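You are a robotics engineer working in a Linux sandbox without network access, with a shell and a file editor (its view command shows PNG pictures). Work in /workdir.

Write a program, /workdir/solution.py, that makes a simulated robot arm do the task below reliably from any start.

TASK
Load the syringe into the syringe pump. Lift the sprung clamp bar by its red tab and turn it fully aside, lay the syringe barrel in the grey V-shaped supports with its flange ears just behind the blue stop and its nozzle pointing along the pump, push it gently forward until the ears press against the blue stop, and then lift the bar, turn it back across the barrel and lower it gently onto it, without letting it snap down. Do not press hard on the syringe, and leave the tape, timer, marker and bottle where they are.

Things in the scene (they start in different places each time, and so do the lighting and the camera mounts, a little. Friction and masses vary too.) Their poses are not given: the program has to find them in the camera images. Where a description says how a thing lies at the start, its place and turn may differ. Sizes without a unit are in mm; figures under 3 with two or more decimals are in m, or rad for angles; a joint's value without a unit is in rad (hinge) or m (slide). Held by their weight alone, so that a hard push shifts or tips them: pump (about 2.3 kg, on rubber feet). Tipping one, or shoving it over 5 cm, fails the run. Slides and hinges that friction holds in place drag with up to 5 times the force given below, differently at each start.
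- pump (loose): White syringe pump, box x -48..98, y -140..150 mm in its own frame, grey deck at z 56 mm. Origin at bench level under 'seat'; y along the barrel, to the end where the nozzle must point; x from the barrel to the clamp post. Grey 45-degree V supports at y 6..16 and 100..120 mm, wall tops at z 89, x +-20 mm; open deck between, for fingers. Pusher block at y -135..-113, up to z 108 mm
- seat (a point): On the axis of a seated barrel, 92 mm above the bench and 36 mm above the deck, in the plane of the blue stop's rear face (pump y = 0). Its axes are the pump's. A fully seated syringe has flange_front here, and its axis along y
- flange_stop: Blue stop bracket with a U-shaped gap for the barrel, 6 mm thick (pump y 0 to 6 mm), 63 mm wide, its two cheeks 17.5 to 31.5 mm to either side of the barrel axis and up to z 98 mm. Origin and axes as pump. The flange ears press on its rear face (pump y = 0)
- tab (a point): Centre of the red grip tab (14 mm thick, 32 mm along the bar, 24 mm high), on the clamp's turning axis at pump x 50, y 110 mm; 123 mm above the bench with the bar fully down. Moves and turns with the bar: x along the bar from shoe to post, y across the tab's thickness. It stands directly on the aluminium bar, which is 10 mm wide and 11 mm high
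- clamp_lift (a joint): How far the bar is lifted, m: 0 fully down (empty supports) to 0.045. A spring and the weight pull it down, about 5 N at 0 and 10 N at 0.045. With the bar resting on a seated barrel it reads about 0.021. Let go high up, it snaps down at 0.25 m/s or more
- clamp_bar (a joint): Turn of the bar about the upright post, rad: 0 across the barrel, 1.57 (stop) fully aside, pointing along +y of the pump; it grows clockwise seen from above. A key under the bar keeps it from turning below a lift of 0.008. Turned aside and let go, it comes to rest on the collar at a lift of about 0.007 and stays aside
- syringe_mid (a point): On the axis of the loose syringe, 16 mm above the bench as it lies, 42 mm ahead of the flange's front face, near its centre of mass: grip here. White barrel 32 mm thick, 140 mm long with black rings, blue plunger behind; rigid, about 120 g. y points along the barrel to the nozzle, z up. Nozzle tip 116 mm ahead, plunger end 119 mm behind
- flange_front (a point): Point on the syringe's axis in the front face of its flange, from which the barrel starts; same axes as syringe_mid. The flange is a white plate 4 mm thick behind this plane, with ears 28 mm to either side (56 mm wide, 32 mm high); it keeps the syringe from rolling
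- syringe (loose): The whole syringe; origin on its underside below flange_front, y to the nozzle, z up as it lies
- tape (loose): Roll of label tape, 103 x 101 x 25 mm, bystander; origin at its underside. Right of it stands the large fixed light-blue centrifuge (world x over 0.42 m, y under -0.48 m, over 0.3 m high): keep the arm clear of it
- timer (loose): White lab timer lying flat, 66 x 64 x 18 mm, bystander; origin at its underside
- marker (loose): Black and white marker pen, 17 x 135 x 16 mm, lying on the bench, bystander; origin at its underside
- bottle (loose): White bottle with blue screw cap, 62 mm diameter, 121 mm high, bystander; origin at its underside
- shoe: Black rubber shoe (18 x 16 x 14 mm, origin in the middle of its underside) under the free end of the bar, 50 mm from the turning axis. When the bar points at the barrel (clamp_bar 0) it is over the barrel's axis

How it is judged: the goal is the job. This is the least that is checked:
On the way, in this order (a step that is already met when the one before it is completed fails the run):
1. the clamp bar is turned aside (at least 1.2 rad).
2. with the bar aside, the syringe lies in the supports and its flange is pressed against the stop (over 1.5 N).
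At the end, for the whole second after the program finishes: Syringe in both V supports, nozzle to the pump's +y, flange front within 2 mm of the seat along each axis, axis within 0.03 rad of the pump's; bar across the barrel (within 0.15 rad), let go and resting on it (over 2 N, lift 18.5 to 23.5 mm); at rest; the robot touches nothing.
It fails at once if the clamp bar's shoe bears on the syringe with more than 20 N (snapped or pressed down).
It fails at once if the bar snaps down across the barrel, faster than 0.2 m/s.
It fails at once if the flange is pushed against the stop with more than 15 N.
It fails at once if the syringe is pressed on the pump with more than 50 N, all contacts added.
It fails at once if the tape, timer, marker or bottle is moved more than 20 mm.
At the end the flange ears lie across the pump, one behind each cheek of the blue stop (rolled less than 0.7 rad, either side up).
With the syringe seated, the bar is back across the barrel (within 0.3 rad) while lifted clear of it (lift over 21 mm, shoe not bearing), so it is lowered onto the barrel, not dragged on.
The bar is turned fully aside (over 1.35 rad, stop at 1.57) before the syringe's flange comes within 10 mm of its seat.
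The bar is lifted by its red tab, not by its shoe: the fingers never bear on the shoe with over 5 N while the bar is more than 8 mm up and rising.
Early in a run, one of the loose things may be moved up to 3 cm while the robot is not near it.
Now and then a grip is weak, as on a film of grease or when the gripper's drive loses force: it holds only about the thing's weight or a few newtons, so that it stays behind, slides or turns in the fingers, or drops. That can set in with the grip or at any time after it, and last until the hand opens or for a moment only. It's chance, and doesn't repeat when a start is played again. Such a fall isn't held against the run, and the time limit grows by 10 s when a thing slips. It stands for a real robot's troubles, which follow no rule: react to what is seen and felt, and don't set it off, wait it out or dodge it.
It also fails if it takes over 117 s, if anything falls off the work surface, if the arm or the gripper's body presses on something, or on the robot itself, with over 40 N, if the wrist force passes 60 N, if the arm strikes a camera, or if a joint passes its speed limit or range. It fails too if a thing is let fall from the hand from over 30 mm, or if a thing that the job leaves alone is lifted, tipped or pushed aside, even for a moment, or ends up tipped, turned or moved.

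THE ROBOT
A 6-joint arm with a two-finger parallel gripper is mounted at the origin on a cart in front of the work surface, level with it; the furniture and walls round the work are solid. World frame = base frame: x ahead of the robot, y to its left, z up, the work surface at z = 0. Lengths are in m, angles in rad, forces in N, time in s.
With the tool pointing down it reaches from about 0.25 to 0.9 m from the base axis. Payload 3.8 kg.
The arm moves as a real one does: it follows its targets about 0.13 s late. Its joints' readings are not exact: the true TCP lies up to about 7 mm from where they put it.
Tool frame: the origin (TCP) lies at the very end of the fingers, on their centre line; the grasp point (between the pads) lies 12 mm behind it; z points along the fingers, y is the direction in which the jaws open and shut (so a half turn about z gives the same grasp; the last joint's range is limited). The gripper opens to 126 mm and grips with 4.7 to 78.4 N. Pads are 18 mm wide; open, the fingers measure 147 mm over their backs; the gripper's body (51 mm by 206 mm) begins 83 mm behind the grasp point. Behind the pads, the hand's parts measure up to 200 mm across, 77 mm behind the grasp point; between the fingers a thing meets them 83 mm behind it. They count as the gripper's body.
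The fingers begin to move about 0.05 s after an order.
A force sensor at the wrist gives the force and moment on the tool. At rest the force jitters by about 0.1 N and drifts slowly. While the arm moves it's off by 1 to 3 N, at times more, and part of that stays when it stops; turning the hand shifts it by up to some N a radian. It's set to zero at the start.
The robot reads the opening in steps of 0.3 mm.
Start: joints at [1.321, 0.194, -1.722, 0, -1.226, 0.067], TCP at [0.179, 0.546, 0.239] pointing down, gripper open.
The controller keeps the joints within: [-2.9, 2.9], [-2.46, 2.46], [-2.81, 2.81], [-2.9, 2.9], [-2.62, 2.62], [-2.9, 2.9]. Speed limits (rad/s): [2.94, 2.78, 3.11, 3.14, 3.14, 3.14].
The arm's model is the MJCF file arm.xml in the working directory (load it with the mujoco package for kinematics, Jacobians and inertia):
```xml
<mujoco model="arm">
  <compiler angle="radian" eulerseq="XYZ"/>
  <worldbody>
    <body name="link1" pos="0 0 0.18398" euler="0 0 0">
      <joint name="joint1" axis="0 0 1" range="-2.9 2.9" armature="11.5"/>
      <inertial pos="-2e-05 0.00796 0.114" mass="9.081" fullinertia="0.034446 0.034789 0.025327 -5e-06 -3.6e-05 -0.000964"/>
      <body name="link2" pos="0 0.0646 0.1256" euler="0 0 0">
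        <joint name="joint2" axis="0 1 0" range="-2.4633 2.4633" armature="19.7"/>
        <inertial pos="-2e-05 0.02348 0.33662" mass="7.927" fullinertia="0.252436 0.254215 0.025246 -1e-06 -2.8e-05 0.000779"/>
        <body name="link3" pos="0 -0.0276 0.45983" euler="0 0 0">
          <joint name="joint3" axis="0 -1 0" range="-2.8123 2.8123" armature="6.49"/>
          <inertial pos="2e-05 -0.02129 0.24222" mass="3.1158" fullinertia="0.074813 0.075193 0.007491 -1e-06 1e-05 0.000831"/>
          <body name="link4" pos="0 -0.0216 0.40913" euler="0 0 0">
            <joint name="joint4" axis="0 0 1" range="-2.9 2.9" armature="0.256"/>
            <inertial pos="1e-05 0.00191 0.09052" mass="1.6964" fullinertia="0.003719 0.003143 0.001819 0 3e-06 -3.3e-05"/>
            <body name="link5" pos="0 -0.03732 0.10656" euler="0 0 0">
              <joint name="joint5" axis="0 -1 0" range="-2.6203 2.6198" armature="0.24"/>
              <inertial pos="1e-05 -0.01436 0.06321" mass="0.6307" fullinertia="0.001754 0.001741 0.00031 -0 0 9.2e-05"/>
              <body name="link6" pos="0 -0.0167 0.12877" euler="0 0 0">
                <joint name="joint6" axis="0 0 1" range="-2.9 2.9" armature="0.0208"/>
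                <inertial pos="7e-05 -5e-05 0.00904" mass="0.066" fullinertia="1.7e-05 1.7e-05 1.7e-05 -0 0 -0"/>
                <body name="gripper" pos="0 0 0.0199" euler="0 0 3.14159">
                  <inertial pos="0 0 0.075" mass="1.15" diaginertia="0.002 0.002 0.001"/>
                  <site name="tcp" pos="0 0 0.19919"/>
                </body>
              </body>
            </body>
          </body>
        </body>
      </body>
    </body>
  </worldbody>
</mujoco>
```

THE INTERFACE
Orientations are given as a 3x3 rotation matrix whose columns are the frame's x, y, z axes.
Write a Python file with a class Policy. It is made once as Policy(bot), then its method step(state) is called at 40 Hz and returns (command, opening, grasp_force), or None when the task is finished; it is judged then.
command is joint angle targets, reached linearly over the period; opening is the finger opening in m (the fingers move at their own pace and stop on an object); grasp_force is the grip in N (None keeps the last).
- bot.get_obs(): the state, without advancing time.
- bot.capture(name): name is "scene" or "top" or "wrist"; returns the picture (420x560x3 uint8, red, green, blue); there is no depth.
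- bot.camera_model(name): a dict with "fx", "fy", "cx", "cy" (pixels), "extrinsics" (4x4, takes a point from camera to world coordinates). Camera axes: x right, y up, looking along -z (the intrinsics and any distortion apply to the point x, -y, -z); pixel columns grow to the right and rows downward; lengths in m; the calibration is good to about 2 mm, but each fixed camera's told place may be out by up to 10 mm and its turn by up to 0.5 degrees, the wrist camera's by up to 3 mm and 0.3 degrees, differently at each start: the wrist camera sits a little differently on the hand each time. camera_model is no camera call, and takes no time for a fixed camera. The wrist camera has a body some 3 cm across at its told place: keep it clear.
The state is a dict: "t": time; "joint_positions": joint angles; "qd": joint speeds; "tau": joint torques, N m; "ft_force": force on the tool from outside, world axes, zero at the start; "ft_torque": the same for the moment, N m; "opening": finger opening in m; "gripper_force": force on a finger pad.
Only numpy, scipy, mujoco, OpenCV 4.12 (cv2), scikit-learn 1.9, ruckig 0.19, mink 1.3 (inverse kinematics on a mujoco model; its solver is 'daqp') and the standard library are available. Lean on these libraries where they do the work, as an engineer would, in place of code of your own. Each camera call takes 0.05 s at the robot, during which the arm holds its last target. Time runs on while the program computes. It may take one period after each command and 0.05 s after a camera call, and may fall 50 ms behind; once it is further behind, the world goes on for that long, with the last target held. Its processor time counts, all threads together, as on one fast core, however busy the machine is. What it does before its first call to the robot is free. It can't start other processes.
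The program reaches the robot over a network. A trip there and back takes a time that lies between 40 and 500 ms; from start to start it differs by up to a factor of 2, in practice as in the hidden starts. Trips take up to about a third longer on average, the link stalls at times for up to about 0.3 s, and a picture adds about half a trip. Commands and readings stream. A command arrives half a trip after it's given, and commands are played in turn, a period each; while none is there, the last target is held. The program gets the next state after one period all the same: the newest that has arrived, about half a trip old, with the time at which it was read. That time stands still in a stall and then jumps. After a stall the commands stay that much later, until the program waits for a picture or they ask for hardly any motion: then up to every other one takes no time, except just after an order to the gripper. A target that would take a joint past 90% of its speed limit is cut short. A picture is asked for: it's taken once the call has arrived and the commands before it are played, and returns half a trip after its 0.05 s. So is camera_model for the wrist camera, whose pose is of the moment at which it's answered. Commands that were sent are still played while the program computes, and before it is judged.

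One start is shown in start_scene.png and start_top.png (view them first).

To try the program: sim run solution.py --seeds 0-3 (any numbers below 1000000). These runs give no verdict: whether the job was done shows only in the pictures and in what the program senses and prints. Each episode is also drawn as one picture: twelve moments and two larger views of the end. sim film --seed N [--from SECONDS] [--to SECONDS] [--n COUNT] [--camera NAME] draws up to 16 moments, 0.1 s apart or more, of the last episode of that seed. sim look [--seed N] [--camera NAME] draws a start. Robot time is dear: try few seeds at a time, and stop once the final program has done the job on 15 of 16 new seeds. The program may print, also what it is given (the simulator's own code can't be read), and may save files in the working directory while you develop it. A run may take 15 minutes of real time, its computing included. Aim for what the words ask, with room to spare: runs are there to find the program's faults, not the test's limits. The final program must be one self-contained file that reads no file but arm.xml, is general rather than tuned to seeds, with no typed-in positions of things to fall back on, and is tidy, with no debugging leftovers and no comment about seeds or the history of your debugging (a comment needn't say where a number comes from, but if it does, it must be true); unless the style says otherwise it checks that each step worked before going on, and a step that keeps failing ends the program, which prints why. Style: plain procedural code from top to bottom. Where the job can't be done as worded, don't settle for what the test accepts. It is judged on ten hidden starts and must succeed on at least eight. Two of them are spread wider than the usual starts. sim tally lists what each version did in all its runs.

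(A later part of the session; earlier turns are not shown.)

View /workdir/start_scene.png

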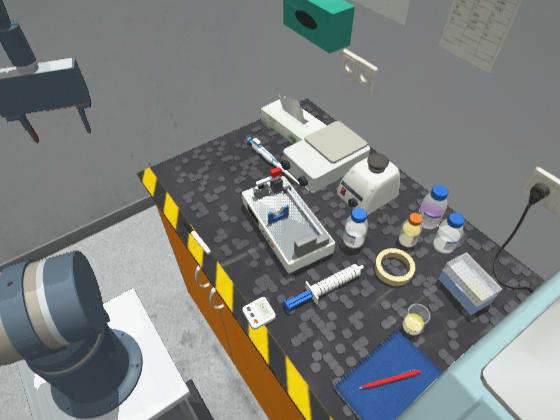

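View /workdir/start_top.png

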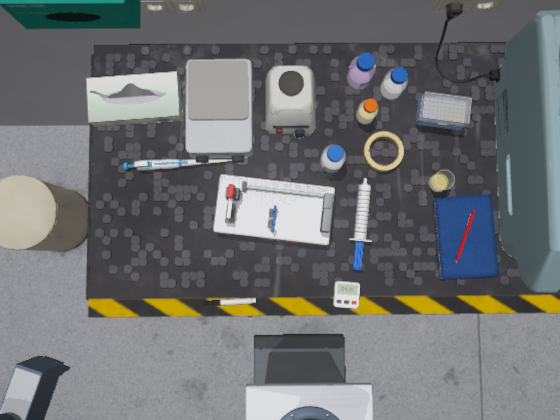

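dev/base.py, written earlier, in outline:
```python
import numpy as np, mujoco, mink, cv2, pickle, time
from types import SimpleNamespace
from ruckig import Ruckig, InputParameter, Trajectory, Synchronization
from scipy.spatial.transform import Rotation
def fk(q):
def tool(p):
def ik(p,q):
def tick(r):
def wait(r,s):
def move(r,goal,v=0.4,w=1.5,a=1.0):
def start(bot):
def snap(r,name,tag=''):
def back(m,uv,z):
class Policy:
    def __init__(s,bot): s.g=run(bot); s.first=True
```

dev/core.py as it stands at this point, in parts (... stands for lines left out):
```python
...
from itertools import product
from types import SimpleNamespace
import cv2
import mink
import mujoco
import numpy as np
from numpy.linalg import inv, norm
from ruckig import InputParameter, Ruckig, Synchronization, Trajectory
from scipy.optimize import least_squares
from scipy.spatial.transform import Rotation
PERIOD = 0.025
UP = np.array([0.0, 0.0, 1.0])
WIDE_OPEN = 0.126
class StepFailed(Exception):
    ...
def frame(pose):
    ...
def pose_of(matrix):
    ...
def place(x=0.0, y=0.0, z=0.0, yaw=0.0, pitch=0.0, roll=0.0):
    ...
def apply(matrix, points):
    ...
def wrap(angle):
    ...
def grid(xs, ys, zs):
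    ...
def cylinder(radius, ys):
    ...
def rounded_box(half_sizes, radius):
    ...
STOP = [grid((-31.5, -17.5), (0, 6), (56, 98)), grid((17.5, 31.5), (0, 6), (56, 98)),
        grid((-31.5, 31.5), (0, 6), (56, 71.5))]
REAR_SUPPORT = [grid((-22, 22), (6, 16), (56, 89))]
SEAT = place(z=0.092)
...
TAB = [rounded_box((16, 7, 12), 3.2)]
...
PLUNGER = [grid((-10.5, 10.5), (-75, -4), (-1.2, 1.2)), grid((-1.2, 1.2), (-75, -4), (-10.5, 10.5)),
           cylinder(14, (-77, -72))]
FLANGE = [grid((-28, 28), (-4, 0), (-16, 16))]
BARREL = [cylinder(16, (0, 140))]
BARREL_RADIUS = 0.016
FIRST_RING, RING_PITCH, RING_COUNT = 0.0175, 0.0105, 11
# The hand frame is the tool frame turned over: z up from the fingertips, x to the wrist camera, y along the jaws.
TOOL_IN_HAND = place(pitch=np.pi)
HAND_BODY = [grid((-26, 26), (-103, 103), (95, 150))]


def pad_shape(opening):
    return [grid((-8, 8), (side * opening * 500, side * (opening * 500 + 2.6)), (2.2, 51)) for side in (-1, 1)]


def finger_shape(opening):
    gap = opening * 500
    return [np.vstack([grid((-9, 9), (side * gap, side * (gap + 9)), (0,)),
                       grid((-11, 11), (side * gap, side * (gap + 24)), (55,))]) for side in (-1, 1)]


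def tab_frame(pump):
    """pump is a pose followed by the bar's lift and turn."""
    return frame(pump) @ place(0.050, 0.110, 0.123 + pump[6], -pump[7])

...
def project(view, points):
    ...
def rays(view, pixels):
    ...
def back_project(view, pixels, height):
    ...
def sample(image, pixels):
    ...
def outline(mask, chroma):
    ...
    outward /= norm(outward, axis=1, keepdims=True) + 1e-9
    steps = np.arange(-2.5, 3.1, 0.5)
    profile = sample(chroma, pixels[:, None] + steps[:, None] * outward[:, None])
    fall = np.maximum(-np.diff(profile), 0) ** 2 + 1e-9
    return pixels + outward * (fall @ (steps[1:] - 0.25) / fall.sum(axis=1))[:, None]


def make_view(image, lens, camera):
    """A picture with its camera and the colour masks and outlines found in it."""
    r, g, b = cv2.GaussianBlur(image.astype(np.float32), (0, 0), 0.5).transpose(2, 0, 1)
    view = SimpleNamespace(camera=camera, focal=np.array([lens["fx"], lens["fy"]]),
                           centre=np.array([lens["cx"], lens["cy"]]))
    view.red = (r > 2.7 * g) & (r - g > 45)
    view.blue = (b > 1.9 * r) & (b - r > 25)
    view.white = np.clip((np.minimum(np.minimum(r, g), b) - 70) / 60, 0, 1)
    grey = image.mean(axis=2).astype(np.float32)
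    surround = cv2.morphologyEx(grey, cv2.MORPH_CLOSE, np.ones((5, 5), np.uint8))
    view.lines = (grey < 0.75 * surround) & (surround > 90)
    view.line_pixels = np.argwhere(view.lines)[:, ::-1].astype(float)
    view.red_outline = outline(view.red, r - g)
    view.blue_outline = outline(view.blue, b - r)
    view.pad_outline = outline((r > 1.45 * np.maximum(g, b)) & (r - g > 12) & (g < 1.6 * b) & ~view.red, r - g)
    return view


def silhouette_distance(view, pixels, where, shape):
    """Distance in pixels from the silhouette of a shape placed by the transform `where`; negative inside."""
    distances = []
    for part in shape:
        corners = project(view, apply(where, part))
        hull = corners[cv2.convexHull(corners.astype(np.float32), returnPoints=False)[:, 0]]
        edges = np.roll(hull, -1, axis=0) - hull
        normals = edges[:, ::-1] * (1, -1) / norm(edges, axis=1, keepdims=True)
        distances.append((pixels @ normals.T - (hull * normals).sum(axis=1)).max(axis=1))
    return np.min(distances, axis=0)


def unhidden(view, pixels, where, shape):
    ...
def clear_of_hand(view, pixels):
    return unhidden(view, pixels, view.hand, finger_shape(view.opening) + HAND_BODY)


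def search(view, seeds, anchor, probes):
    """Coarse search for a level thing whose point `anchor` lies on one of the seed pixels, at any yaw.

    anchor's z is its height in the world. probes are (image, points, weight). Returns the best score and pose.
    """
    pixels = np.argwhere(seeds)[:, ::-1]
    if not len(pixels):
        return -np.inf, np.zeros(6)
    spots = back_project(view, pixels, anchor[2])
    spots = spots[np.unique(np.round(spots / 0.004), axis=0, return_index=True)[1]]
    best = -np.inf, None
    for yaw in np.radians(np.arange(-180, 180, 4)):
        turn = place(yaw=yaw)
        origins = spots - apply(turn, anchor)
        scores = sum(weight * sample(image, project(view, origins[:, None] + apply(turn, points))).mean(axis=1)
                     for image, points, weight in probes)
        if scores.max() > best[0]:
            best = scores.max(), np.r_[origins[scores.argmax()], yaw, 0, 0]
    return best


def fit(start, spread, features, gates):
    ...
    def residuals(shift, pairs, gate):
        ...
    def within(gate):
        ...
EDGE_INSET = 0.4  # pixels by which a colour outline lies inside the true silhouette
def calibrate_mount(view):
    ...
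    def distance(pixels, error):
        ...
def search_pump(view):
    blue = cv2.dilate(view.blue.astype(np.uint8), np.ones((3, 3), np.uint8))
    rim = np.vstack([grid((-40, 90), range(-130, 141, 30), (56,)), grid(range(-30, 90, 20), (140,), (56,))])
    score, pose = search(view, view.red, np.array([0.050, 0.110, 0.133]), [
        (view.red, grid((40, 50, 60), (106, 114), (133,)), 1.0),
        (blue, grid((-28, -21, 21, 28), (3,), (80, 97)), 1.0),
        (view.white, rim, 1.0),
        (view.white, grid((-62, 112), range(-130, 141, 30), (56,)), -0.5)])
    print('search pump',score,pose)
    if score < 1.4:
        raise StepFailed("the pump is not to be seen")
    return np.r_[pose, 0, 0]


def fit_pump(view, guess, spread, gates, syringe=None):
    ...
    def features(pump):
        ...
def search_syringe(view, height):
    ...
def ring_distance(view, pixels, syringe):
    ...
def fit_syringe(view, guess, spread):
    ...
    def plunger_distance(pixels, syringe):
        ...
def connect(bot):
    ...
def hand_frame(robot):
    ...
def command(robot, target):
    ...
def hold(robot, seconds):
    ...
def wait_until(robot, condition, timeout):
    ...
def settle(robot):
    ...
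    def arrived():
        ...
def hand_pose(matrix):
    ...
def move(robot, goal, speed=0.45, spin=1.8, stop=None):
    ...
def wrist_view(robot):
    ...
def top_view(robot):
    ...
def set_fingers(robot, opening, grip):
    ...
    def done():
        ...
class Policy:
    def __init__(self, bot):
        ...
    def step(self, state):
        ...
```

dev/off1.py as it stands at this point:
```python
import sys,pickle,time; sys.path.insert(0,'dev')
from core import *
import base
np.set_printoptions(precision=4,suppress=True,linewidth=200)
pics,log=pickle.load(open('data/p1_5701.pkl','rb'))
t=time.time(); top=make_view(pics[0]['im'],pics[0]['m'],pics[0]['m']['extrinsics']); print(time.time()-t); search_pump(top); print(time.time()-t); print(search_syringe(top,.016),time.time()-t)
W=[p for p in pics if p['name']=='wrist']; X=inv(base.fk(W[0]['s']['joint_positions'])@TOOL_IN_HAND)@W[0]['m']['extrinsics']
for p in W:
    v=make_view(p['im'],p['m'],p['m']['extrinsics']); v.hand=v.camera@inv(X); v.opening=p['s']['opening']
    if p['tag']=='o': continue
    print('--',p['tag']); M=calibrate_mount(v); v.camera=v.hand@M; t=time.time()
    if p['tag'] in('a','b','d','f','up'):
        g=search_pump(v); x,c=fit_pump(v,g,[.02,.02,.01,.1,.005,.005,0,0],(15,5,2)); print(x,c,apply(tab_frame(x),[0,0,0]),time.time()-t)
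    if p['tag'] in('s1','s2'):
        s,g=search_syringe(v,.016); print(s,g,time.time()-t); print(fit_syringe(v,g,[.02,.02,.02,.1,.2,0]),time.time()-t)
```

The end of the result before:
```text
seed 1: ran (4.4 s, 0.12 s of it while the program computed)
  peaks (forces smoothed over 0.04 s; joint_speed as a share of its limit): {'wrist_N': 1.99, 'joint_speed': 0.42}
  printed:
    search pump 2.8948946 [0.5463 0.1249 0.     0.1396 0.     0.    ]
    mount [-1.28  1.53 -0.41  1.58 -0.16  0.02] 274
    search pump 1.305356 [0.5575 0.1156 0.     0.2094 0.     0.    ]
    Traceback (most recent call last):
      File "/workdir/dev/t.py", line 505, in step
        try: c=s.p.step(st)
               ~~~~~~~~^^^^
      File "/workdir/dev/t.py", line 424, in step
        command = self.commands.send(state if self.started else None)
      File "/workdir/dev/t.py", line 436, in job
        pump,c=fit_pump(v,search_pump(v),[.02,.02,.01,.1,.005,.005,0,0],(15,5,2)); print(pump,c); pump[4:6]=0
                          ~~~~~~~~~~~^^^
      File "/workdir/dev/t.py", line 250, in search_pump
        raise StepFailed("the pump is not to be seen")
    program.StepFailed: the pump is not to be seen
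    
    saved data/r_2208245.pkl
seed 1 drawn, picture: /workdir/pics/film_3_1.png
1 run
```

```bash
cd /workdir; cat > dev/show.py <<'E'
import sys,pickle,glob,os; sys.path.insert(0,'dev')
from core import *
f=sys.argv[1] if sys.argv[1]!='last' else max(glob.glob('data/r_*.pkl'),key=os.path.getmtime)
rec=pickle.load(open(f,'rb')); P=rec['pics']
if len(sys.argv)>2: P=[P[int(i)] for i in sys.argv[2].split(',')]
ims=[]
for p in P:
    v=make_view(p['im'],rec['models']['wrist'][0],np.eye(4)); im=p['im'][...,::-1].copy()
    if len(sys.argv)>3:
        im[v.lines]=(255,0,255)
        for pts,c in((v.red_outline,(0,255,255)),(v.blue_outline,(0,255,0)),(v.pad_outline,(255,255,0))):
            q=np.clip(pts.round().astype(int),0,[559,419]); im[q[:,1],q[:,0]]=c
    ims.append(cv2.putText(im,'%.1f'%p['s']['t'],(5,410),0,.7,(255,255,255),2))
n=3 if len(ims)>4 else 2
while len(ims)%n: ims.append(ims[0]*0)
M=np.vstack([np.hstack(ims[k:k+n]) for k in range(0,len(ims),n)])
if n==2: M=cv2.resize(M,None,fx=1.6,fy=1.6,interpolation=cv2.INTER_CUBIC)
cv2.imwrite('m.png',M)
E
python dev/show.py last 1,1; cp m.png m1.png; python dev/show.py last 0,1 x;  python -c "
import cv2,numpy as np
cv2.imwrite('m.png',np.vstack([cv2.imread('m.png'),cv2.imread('m1.png')]))"
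```

View /workdir/m.png

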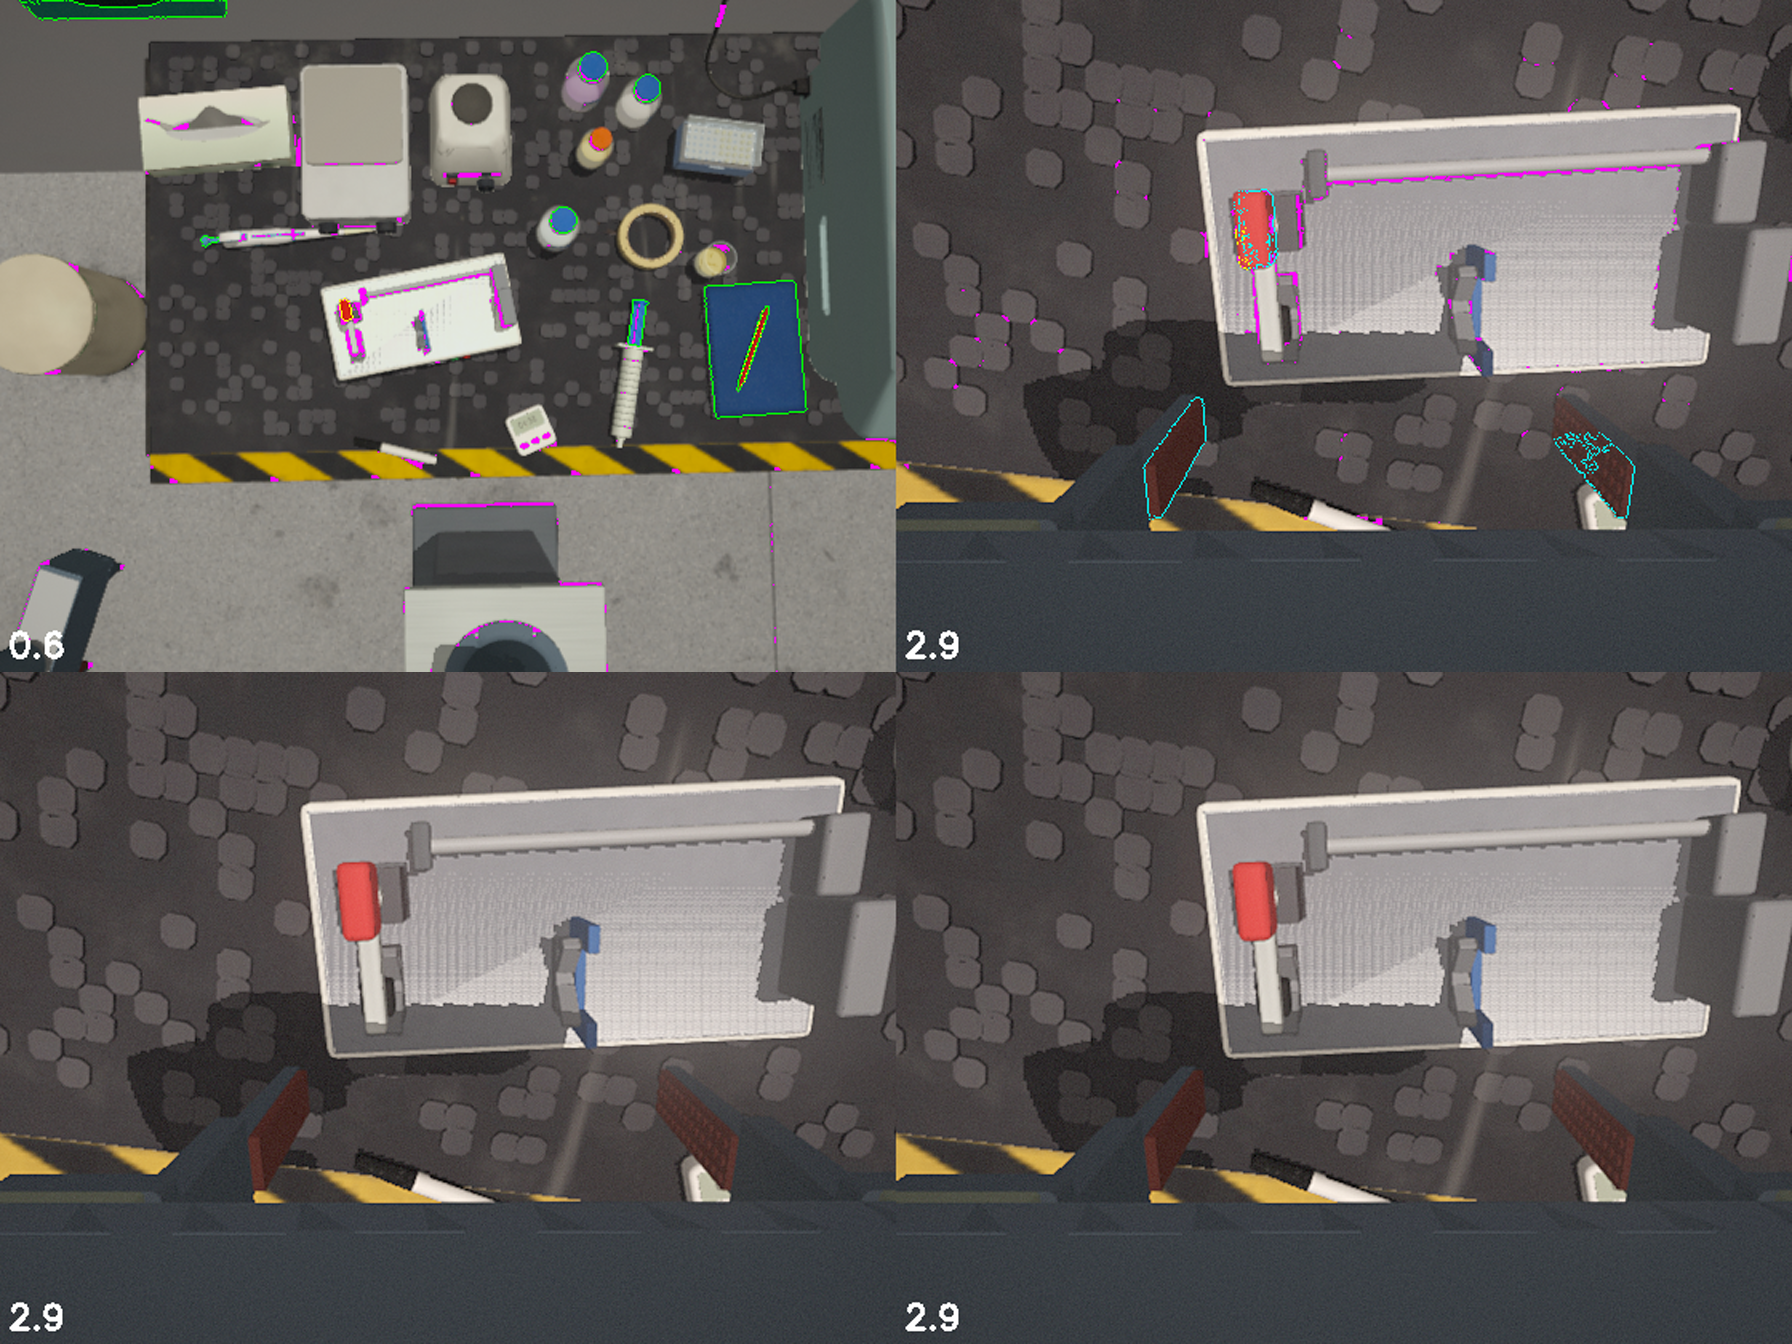

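```bash
cd /workdir; for s in $(seq 1 24); do sim look --seed $s --camera wrist; done | tail -1; python -c "
import cv2,numpy as np,pickle
im=[cv2.resize(cv2.imread(f'pics/look_{i}.png'),None,fx=.64,fy=.64,interpolation=cv2.INTER_AREA) for i in range(43,67)]
im=[cv2.putText(i.copy(),str(k+1),(5,20),0,.7,(0,255,0),2) for k,i in enumerate(im)]+[im[0]*0]
cv2.imwrite('m.png',np.vstack([np.hstack(im[5*k:5*k+5]) for k in range(5)]))
I=pickle.load(open('data/r_2208245.pkl','rb'))['pics'][1]['im']
for n,(x,y) in dict(tab=(357,230),tabside=(377,225),stop=(592,265),stopd=(578,252),stopd2=(590,360),padR=(670,415),padR2=(720,480),padL=(280,460),body=(400,600),deck=(700,320),bench=(500,80),bench2=(680,385)).items(): print(n,I[int(y/1.6)-1:int(y/1.6)+2,int(x/1.6)-1:int(x/1.6)+2].mean((0,1)).round())
"
```

View /workdir/m.png

```text
picture: /workdir/pics/look_66.png
tab [230.  89.  84.]
tabside [150.  83.  80.]
stop [102. 129. 173.]
stopd [77. 82. 95.]
stopd2 [ 77.  89. 113.]
padR [86. 62. 58.]
padR2 [69. 44. 40.]
padL [63. 33. 28.]
body [58. 65. 69.]
deck [203. 197. 194.]
bench [82. 76. 74.]
bench2 [90. 83. 83.]
```

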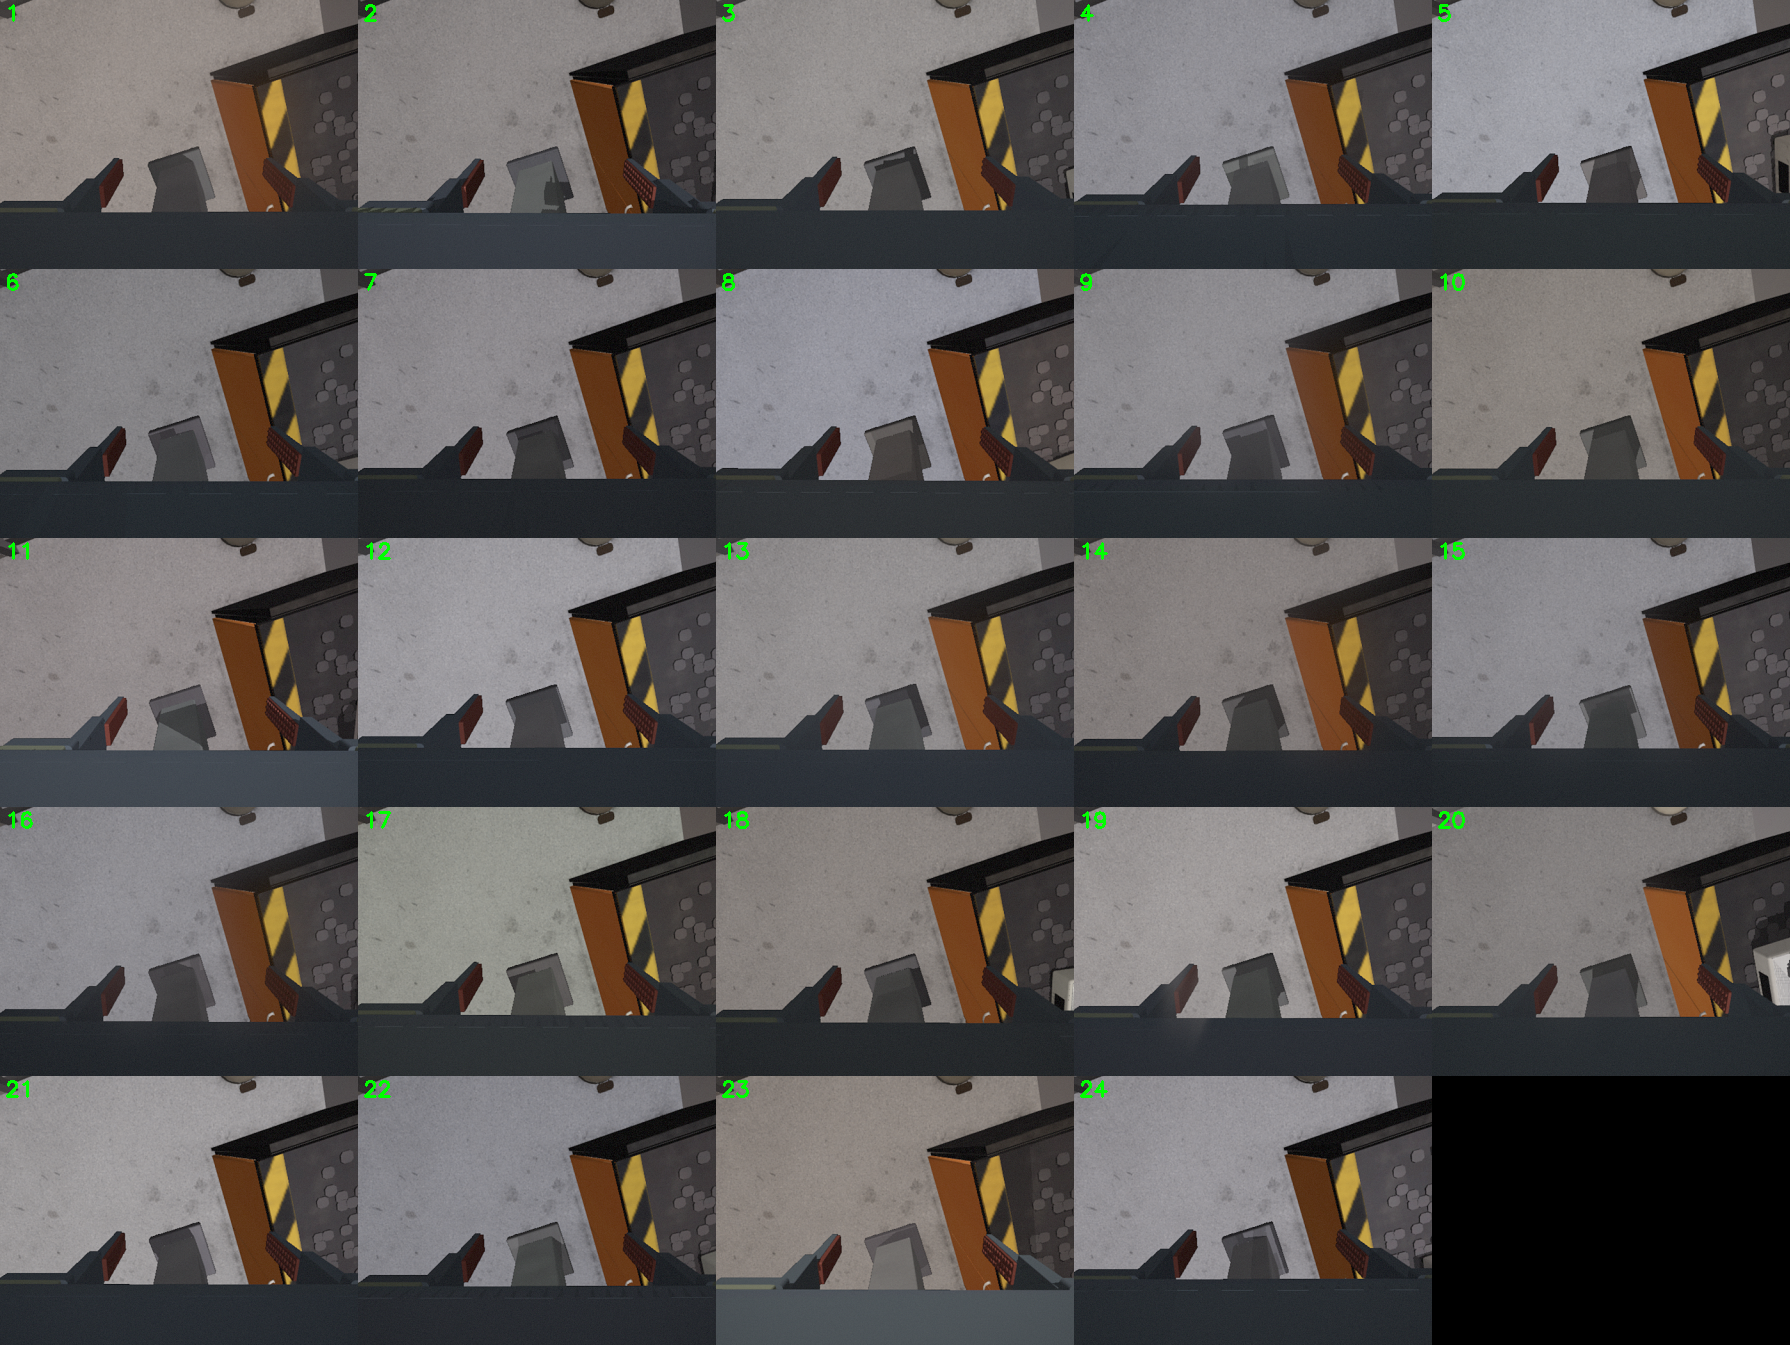

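```bash
cd /workdir; python - <<'E'
s=open('dev/core.py').read()
a=s.index('def make_view'); b=s.index('def silhouette_distance')
s=s[:a]+'''def white_balanced(image):
    smooth = cv2.GaussianBlur(image.astype(np.float32), (0, 0), 0.6)
    colours = smooth[::3, ::3].reshape(-1, 3)
    level = colours.mean(axis=1)
    tint = np.median(colours[(level > np.percentile(level, 80)) & (np.ptp(colours, axis=1) < 0.25 * level)], axis=0)
    return smooth * tint.mean() / tint


def make_view(image, lens, camera):
    """A picture's camera with the colour masks and outlines found in it.

    Colours are told apart by differences between channels, which survive shadow and glare better than ratios.
    """
    r, g, b = white_balanced(image).transpose(2, 0, 1)
    view = SimpleNamespace(camera=camera, focal=np.array([lens["fx"], lens["fy"]]),
                           centre=np.array([lens["cx"], lens["cy"]]))
    reddish = (r - g > 7 + 0.07 * g) & (g - b < 4 + 0.3 * (r - g))
    view.red = reddish & (r - g > 48)
    view.blue = (b - r > 16 + 0.06 * r) & (b - g > 0.3 * (b - r))
    view.white = np.clip((np.minimum(np.minimum(r, g), b) - 75) / 60, 0, 1)
    grey = image.mean(axis=2).astype(np.float32)
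    surround = cv2.morphologyEx(grey, cv2.MORPH_CLOSE, np.ones((5, 5), np.uint8))
    view.line_pixels = np.argwhere((grey < 0.8 * surround) & (surround > 85))[:, ::-1].astype(float)
    view.red_outline = outline(view.red, r - g)
    view.blue_outline = outline(view.blue, b - r)
    view.pad_outline = outline(reddish, r - g)
    return view


'''+s[b:]
s=s.replace('''    return unhidden(view, pixels, view.hand, finger_shape(view.opening) + HAND_BODY)
''','''    if view.hand is None:
        return pixels
    return unhidden(view, pixels, view.hand, finger_shape(view.opening) + HAND_BODY)
''').replace('view = SimpleNamespace(camera=camera, focal','view = SimpleNamespace(camera=camera, hand=None, focal').replace("pixels = np.argwhere(seeds)[:, ::-1]","pixels = clear_of_hand(view, np.argwhere(seeds)[:, ::-1])")
s=s.replace("(view.white, rim, 1.0)","(view.white, rim, 2.0)").replace("range(-130, 141, 30), (56,)), -0.5)","range(-130, 141, 30), (56,)), -1.0)").replace('score < 1.4','score < 2.0')
s=s.replace('''def finger_shape(opening):
    gap = opening * 500
    return [np.vstack([grid((-9, 9), (side * gap, side * (gap + 9)), (0,)),
                       grid((-11, 11), (side * gap, side * (gap + 24)), (55,))]) for side in (-1, 1)]
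''','''def finger_shape(opening):
    gap = opening * 500
    return [np.vstack([grid((-9, 9), (side * gap, side * (gap + 8)), (0,)),
                       grid((-11, 11), (side * gap, side * (gap + 22)), (60,))]) for side in (-1, 1)]
''').replace("HAND_BODY = [grid((-26, 26), (-103, 103), (95, 150))]","HAND_BODY = [grid((-26, 26), (-103, 103), (89, 140))]")
open('dev/core.py','w').write(s)
E
cat > dev/show.py <<'E'
import sys,pickle,glob,os; sys.path.insert(0,'dev')
from core import *
import base
def views(rec):
    m,s=rec['models']['wrist']; X=inv(base.fk(s['joint_positions'])@TOOL_IN_HAND)@m['extrinsics']; out=[]; cal=False
    for p in rec['pics']:
        if p['name']=='wrist':
            h=base.fk(p['s']['joint_positions'])@TOOL_IN_HAND; v=make_view(p['im'],m,h@X); v.hand=h; v.opening=p['s']['opening']
            if not cal: X=calibrate_mount(v); v.camera=h@X; cal=True
        else: t=rec['models'][p['name']][0]; v=make_view(p['im'],t,t['extrinsics'])
        v.im=p['im']; v.t=p['s']['t']; out.append(v)
    return out
def load(a): return pickle.load(open(a if a!='last' else max(glob.glob('data/r_*.pkl'),key=os.path.getmtime),'rb'))
def paint(v,over=True):
    im=v.im[...,::-1].copy()
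    if over:
        for pts,c in((v.pad_outline,(255,255,0)),(v.line_pixels,(255,0,255)),(v.red_outline,(0,255,255)),(v.blue_outline,(0,255,0))):
            q=np.clip(pts.round().astype(int),0,[559,419]); im[q[:,1],q[:,0]]=c
        if v.hand is not None:
            for P in finger_shape(v.opening)+HAND_BODY: cv2.polylines(im,[cv2.convexHull(project(v,apply(v.hand,P)).round().astype(np.int32))],True,(255,255,255),1)
    return cv2.putText(im,'%.1f'%v.t,(5,410),0,.7,(255,255,255),2)
def sheet(ims):
    n=3 if len(ims)>4 else 2
    while len(ims)%n: ims.append(ims[0]*0)
    M=np.vstack([np.hstack(ims[k:k+n]) for k in range(0,len(ims),n)])
    if n==2: M=cv2.resize(M,None,fx=1.6,fy=1.6,interpolation=cv2.INTER_CUBIC)
    cv2.imwrite('m.png',M)
if __name__=='__main__':
    V=views(load(sys.argv[1]))
    if len(sys.argv)>2 and sys.argv[2]!='all': V=[V[int(i)] for i in sys.argv[2].split(',')]
    sheet([paint(v,len(sys.argv)>3) for v in V])
E
python dev/off1.py; python - <<'E'
import sys; sys.path.insert(0,'/workdir/dev')
from show import *
V=views(load('last'))
g=search_pump(V[1]); print(fit_pump(V[1],g,[.02,.02,.01,.1,.005,.005,0,0],(15,5,2)))
pics,log=pickle.load(open('data/p1_5701.pkl','rb'))
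V+=views(dict(models=dict(wrist=(pics[2]['m'],pics[2]['s'])),pics=[pics[4],pics[-2]]))
sheet([paint(v) for v in V])
E
```

View /workdir/m.png

```text
0.021445274353027344
search pump 3.9843094 [ 0.4981  0.1599  0.     -0.2094  0.      0.    ]
0.07340383529663086
(np.float32(2.9999666), array([ 0.4414, -0.0705,  0.016 , -2.1642,  0.    ,  0.    ])) 0.4692232608795166
-- 
mount [-1.6  -1.28  0.22  2.13  0.02 -0.  ] 279
-- a
mount [-1.68 -1.27 -0.02  1.26 -0.03  0.06] 309
search pump 3.7810855 [ 0.4935  0.1642  0.     -0.2094  0.      0.    ]
[ 0.4942  0.1623  0.0049 -0.186   0.0003 -0.0003  0.      0.    ] [99, 89] [0.5637 0.2611 0.1279] 0.056996822357177734
-- b
mount [-1.7  -1.31 -0.04  1.54 -0.16  0.09] 313
search pump 3.6872425 [ 0.4928  0.1596  0.     -0.1396  0.      0.    ]
[ 0.4943  0.1624  0.0043 -0.186   0.0008 -0.0007  0.      0.    ] [127, 90] [0.5637 0.2612 0.1274] 0.052262067794799805
-- c
mount [-1.82 -1.32 -0.06  2.31 -0.03  0.03] 326
-- d
mount [-1.81 -1.34 -0.04  2.31 -0.01  0.04] 314
search pump 3.3646152 [ 0.4895  0.161   0.     -0.2094  0.      0.    ]
[ 0.4954  0.1619  0.0054 -0.1854 -0.0009 -0.0012  0.      0.    ] [126, 182] [0.5647 0.261  0.1283] 0.06522822380065918
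-- e
mount [-1.79 -1.31 -0.06  2.72  0.06  0.04] 307
-- f
mount [-1.85 -1.33 -0.05  2.39 -0.04 -0.01] 325
search pump 3.2774277 [ 0.4943  0.1604  0.     -0.2094  0.      0.    ]
[ 0.494   0.1619  0.0037 -0.1889  0.0002 -0.      0.      0.    ] [145, 106] [0.5638 0.2606 0.1267] 0.05765962600708008
-- up
mount [-1.68 -1.28  0.03  1.02 -0.17  0.08] 299
search pump 3.8136032 [ 0.4941  0.1602  0.     -0.2094  0.      0.    ]
[ 0.4947  0.1626  0.0051 -0.1858  0.0005 -0.0005  0.      0.    ] [108, 100] [0.5641 0.2614 0.1282] 0.05621910095214844
-- s1
mount [-1.68 -1.29  0.03  2.31  0.02 -0.01] 321
2.9870727 [ 0.4484 -0.0555  0.016  -2.234   0.      0.    ] 0.12276148796081543
(array([ 0.4489, -0.0574,  0.0224, -2.1847, -0.012 ,  0.    ]), [139, 443]) 0.16608262062072754
-- s2
mount [-1.74 -1.35 -0.04  2.46 -0.07 -0.  ] 327
2.9279885 [ 0.4508 -0.0601  0.016  -2.1642  0.      0.    ] 0.05812191963195801
(array([ 0.4511, -0.0574,  0.0218, -2.1778, -0.0008,  0.    ]), [175, 637]) 0.11216306686401367
mount [-1.31  1.52 -0.36  1.27 -0.24  0.04] 325
search pump 3.6531315 [5.55394774e-01 1.11372844e-01 2.77555756e-17 2.09439510e-01
 0.00000000e+00 0.00000000e+00]
(array([ 5.56544838e-01,  1.14263479e-01,  4.61300581e-03,  1.86989348e-01,
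       -2.27863716e-04, -8.77102895e-04,  0.00000000e+00,  0.00000000e+00]), [130, 85])
mount [-1.7  -1.31 -0.04  1.54 -0.16  0.09] 313
```

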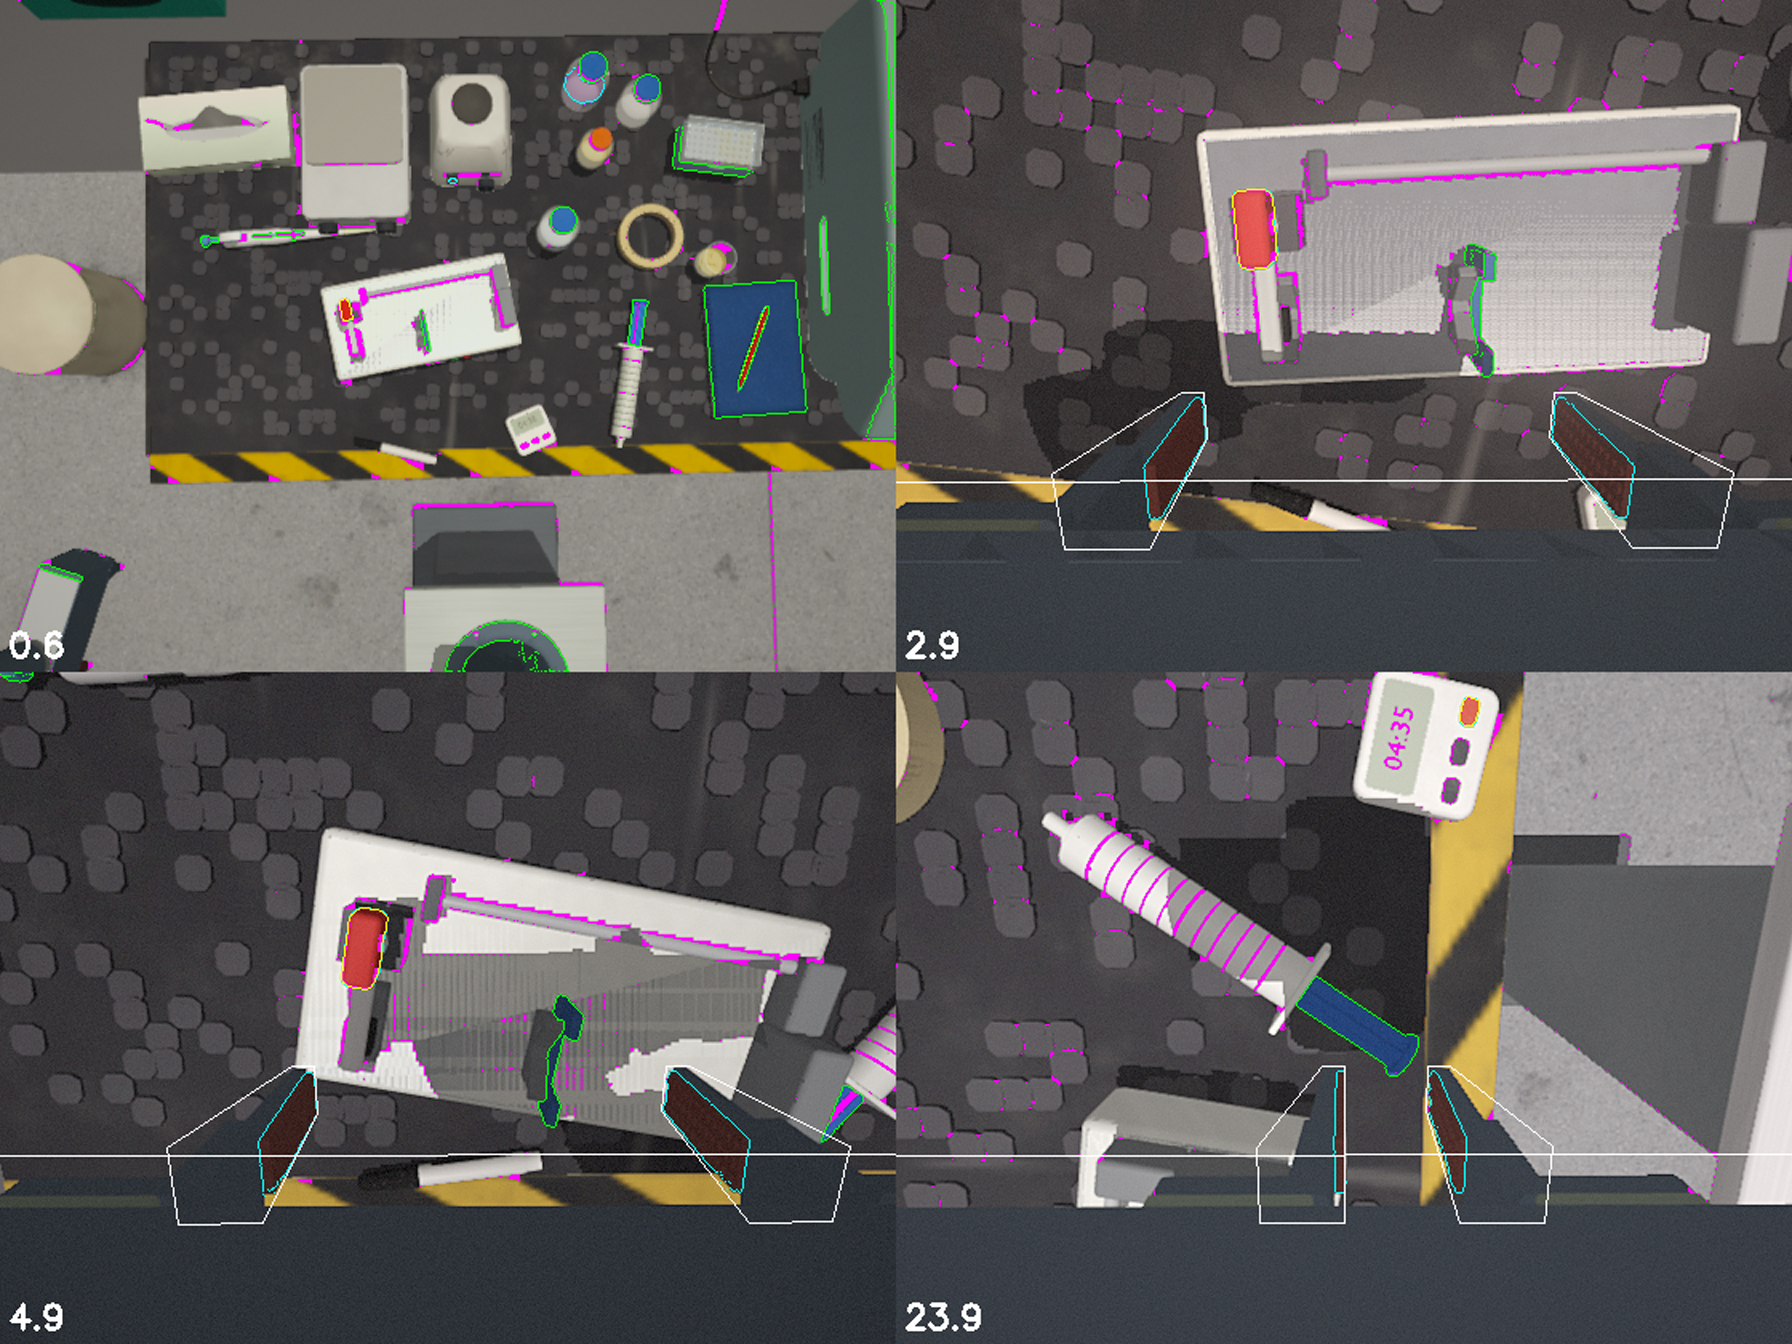

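```bash
cd /workdir; sed -i 's/HAND_BODY = .*/HAND_BODY = [grid((-25.5, 25.5), (-103, 103), (95, 140))]/; s/(gap + 8)/(gap + 7)/; s/(gap + 22)/(gap + 18)/' dev/core.py
cat dev/core.py dev/exp1.py dev/rec.py > dev/t.py; sim run dev/t.py --seeds 1; python dev/show.py last all
```

View /workdir/m.png

```text
seed 1: ran (62.82 s, 1.34 s of it while the program computed)
  peaks (forces smoothed over 0.04 s; joint_speed as a share of its limit): {'wrist_N': 10.99, 'joint_speed': 0.73}
  printed:
    search pump 3.9911687 [0.5475 0.1228 0.     0.2094 0.     0.    ]
    mount [-1.32  1.53 -0.37  1.21 -0.22  0.04] 312
    search pump 3.334854 [0.5552 0.1119 0.     0.2094 0.     0.    ]
    [ 0.5566  0.1145  0.0043  0.1891  0.0006 -0.0001  0.      0.    ] [112, 45]
    grip 0.013776 [  1.7612 -10.1258   1.4977]
    (array([0.5566, 0.1145, 0.0043, 0.1891, 0.    , 0.    , 0.0012, 0.    ]), [48, 44])
    (array([0.5566, 0.1145, 0.0043, 0.1891, 0.    , 0.    , 0.0204, 0.    ]), [55, 25])
    [0.5577 0.1158 0.0042 0.1825 0.0028 0.0006 0.008  1.5613] [123, 168]
    2.9946294 [ 0.506  -0.2163  0.016   1.3963  0.      0.    ]
    2.7684464 [ 0.5168 -0.2305  0.0244  1.4065 -0.0234  0.    ] [165, 507]
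    grip 0.031584 [0.1237 0.0935 0.1588]
    in hand [ 0.0438  0.0002  0.0084  1.5711 -0.0228 -0.    ] [214, 543] [-0.303   0.0821 -0.9192]
    in hand [ 0.0438  0.0002  0.0082  1.5714 -0.0174 -0.    ] [390, 562]
    [ 0.5575  0.117   0.0035  0.1832  0.0027 -0.0003  0.0081  1.5619] [109, 169]
    [0.5574 0.116  0.0041 0.1833 0.0002 0.0003 0.0082 1.5588] [70, 44] [ 0.0001 -0.0011  0.0022 -0.0012 -0.0007 -0.0003] [169, 752]
    saved data/r_2209897.pkl
seed 1 drawn, picture: /workdir/pics/film_4_1.png
1 run
mount [-1.32  1.53 -0.37  1.21 -0.22  0.04] 312
```

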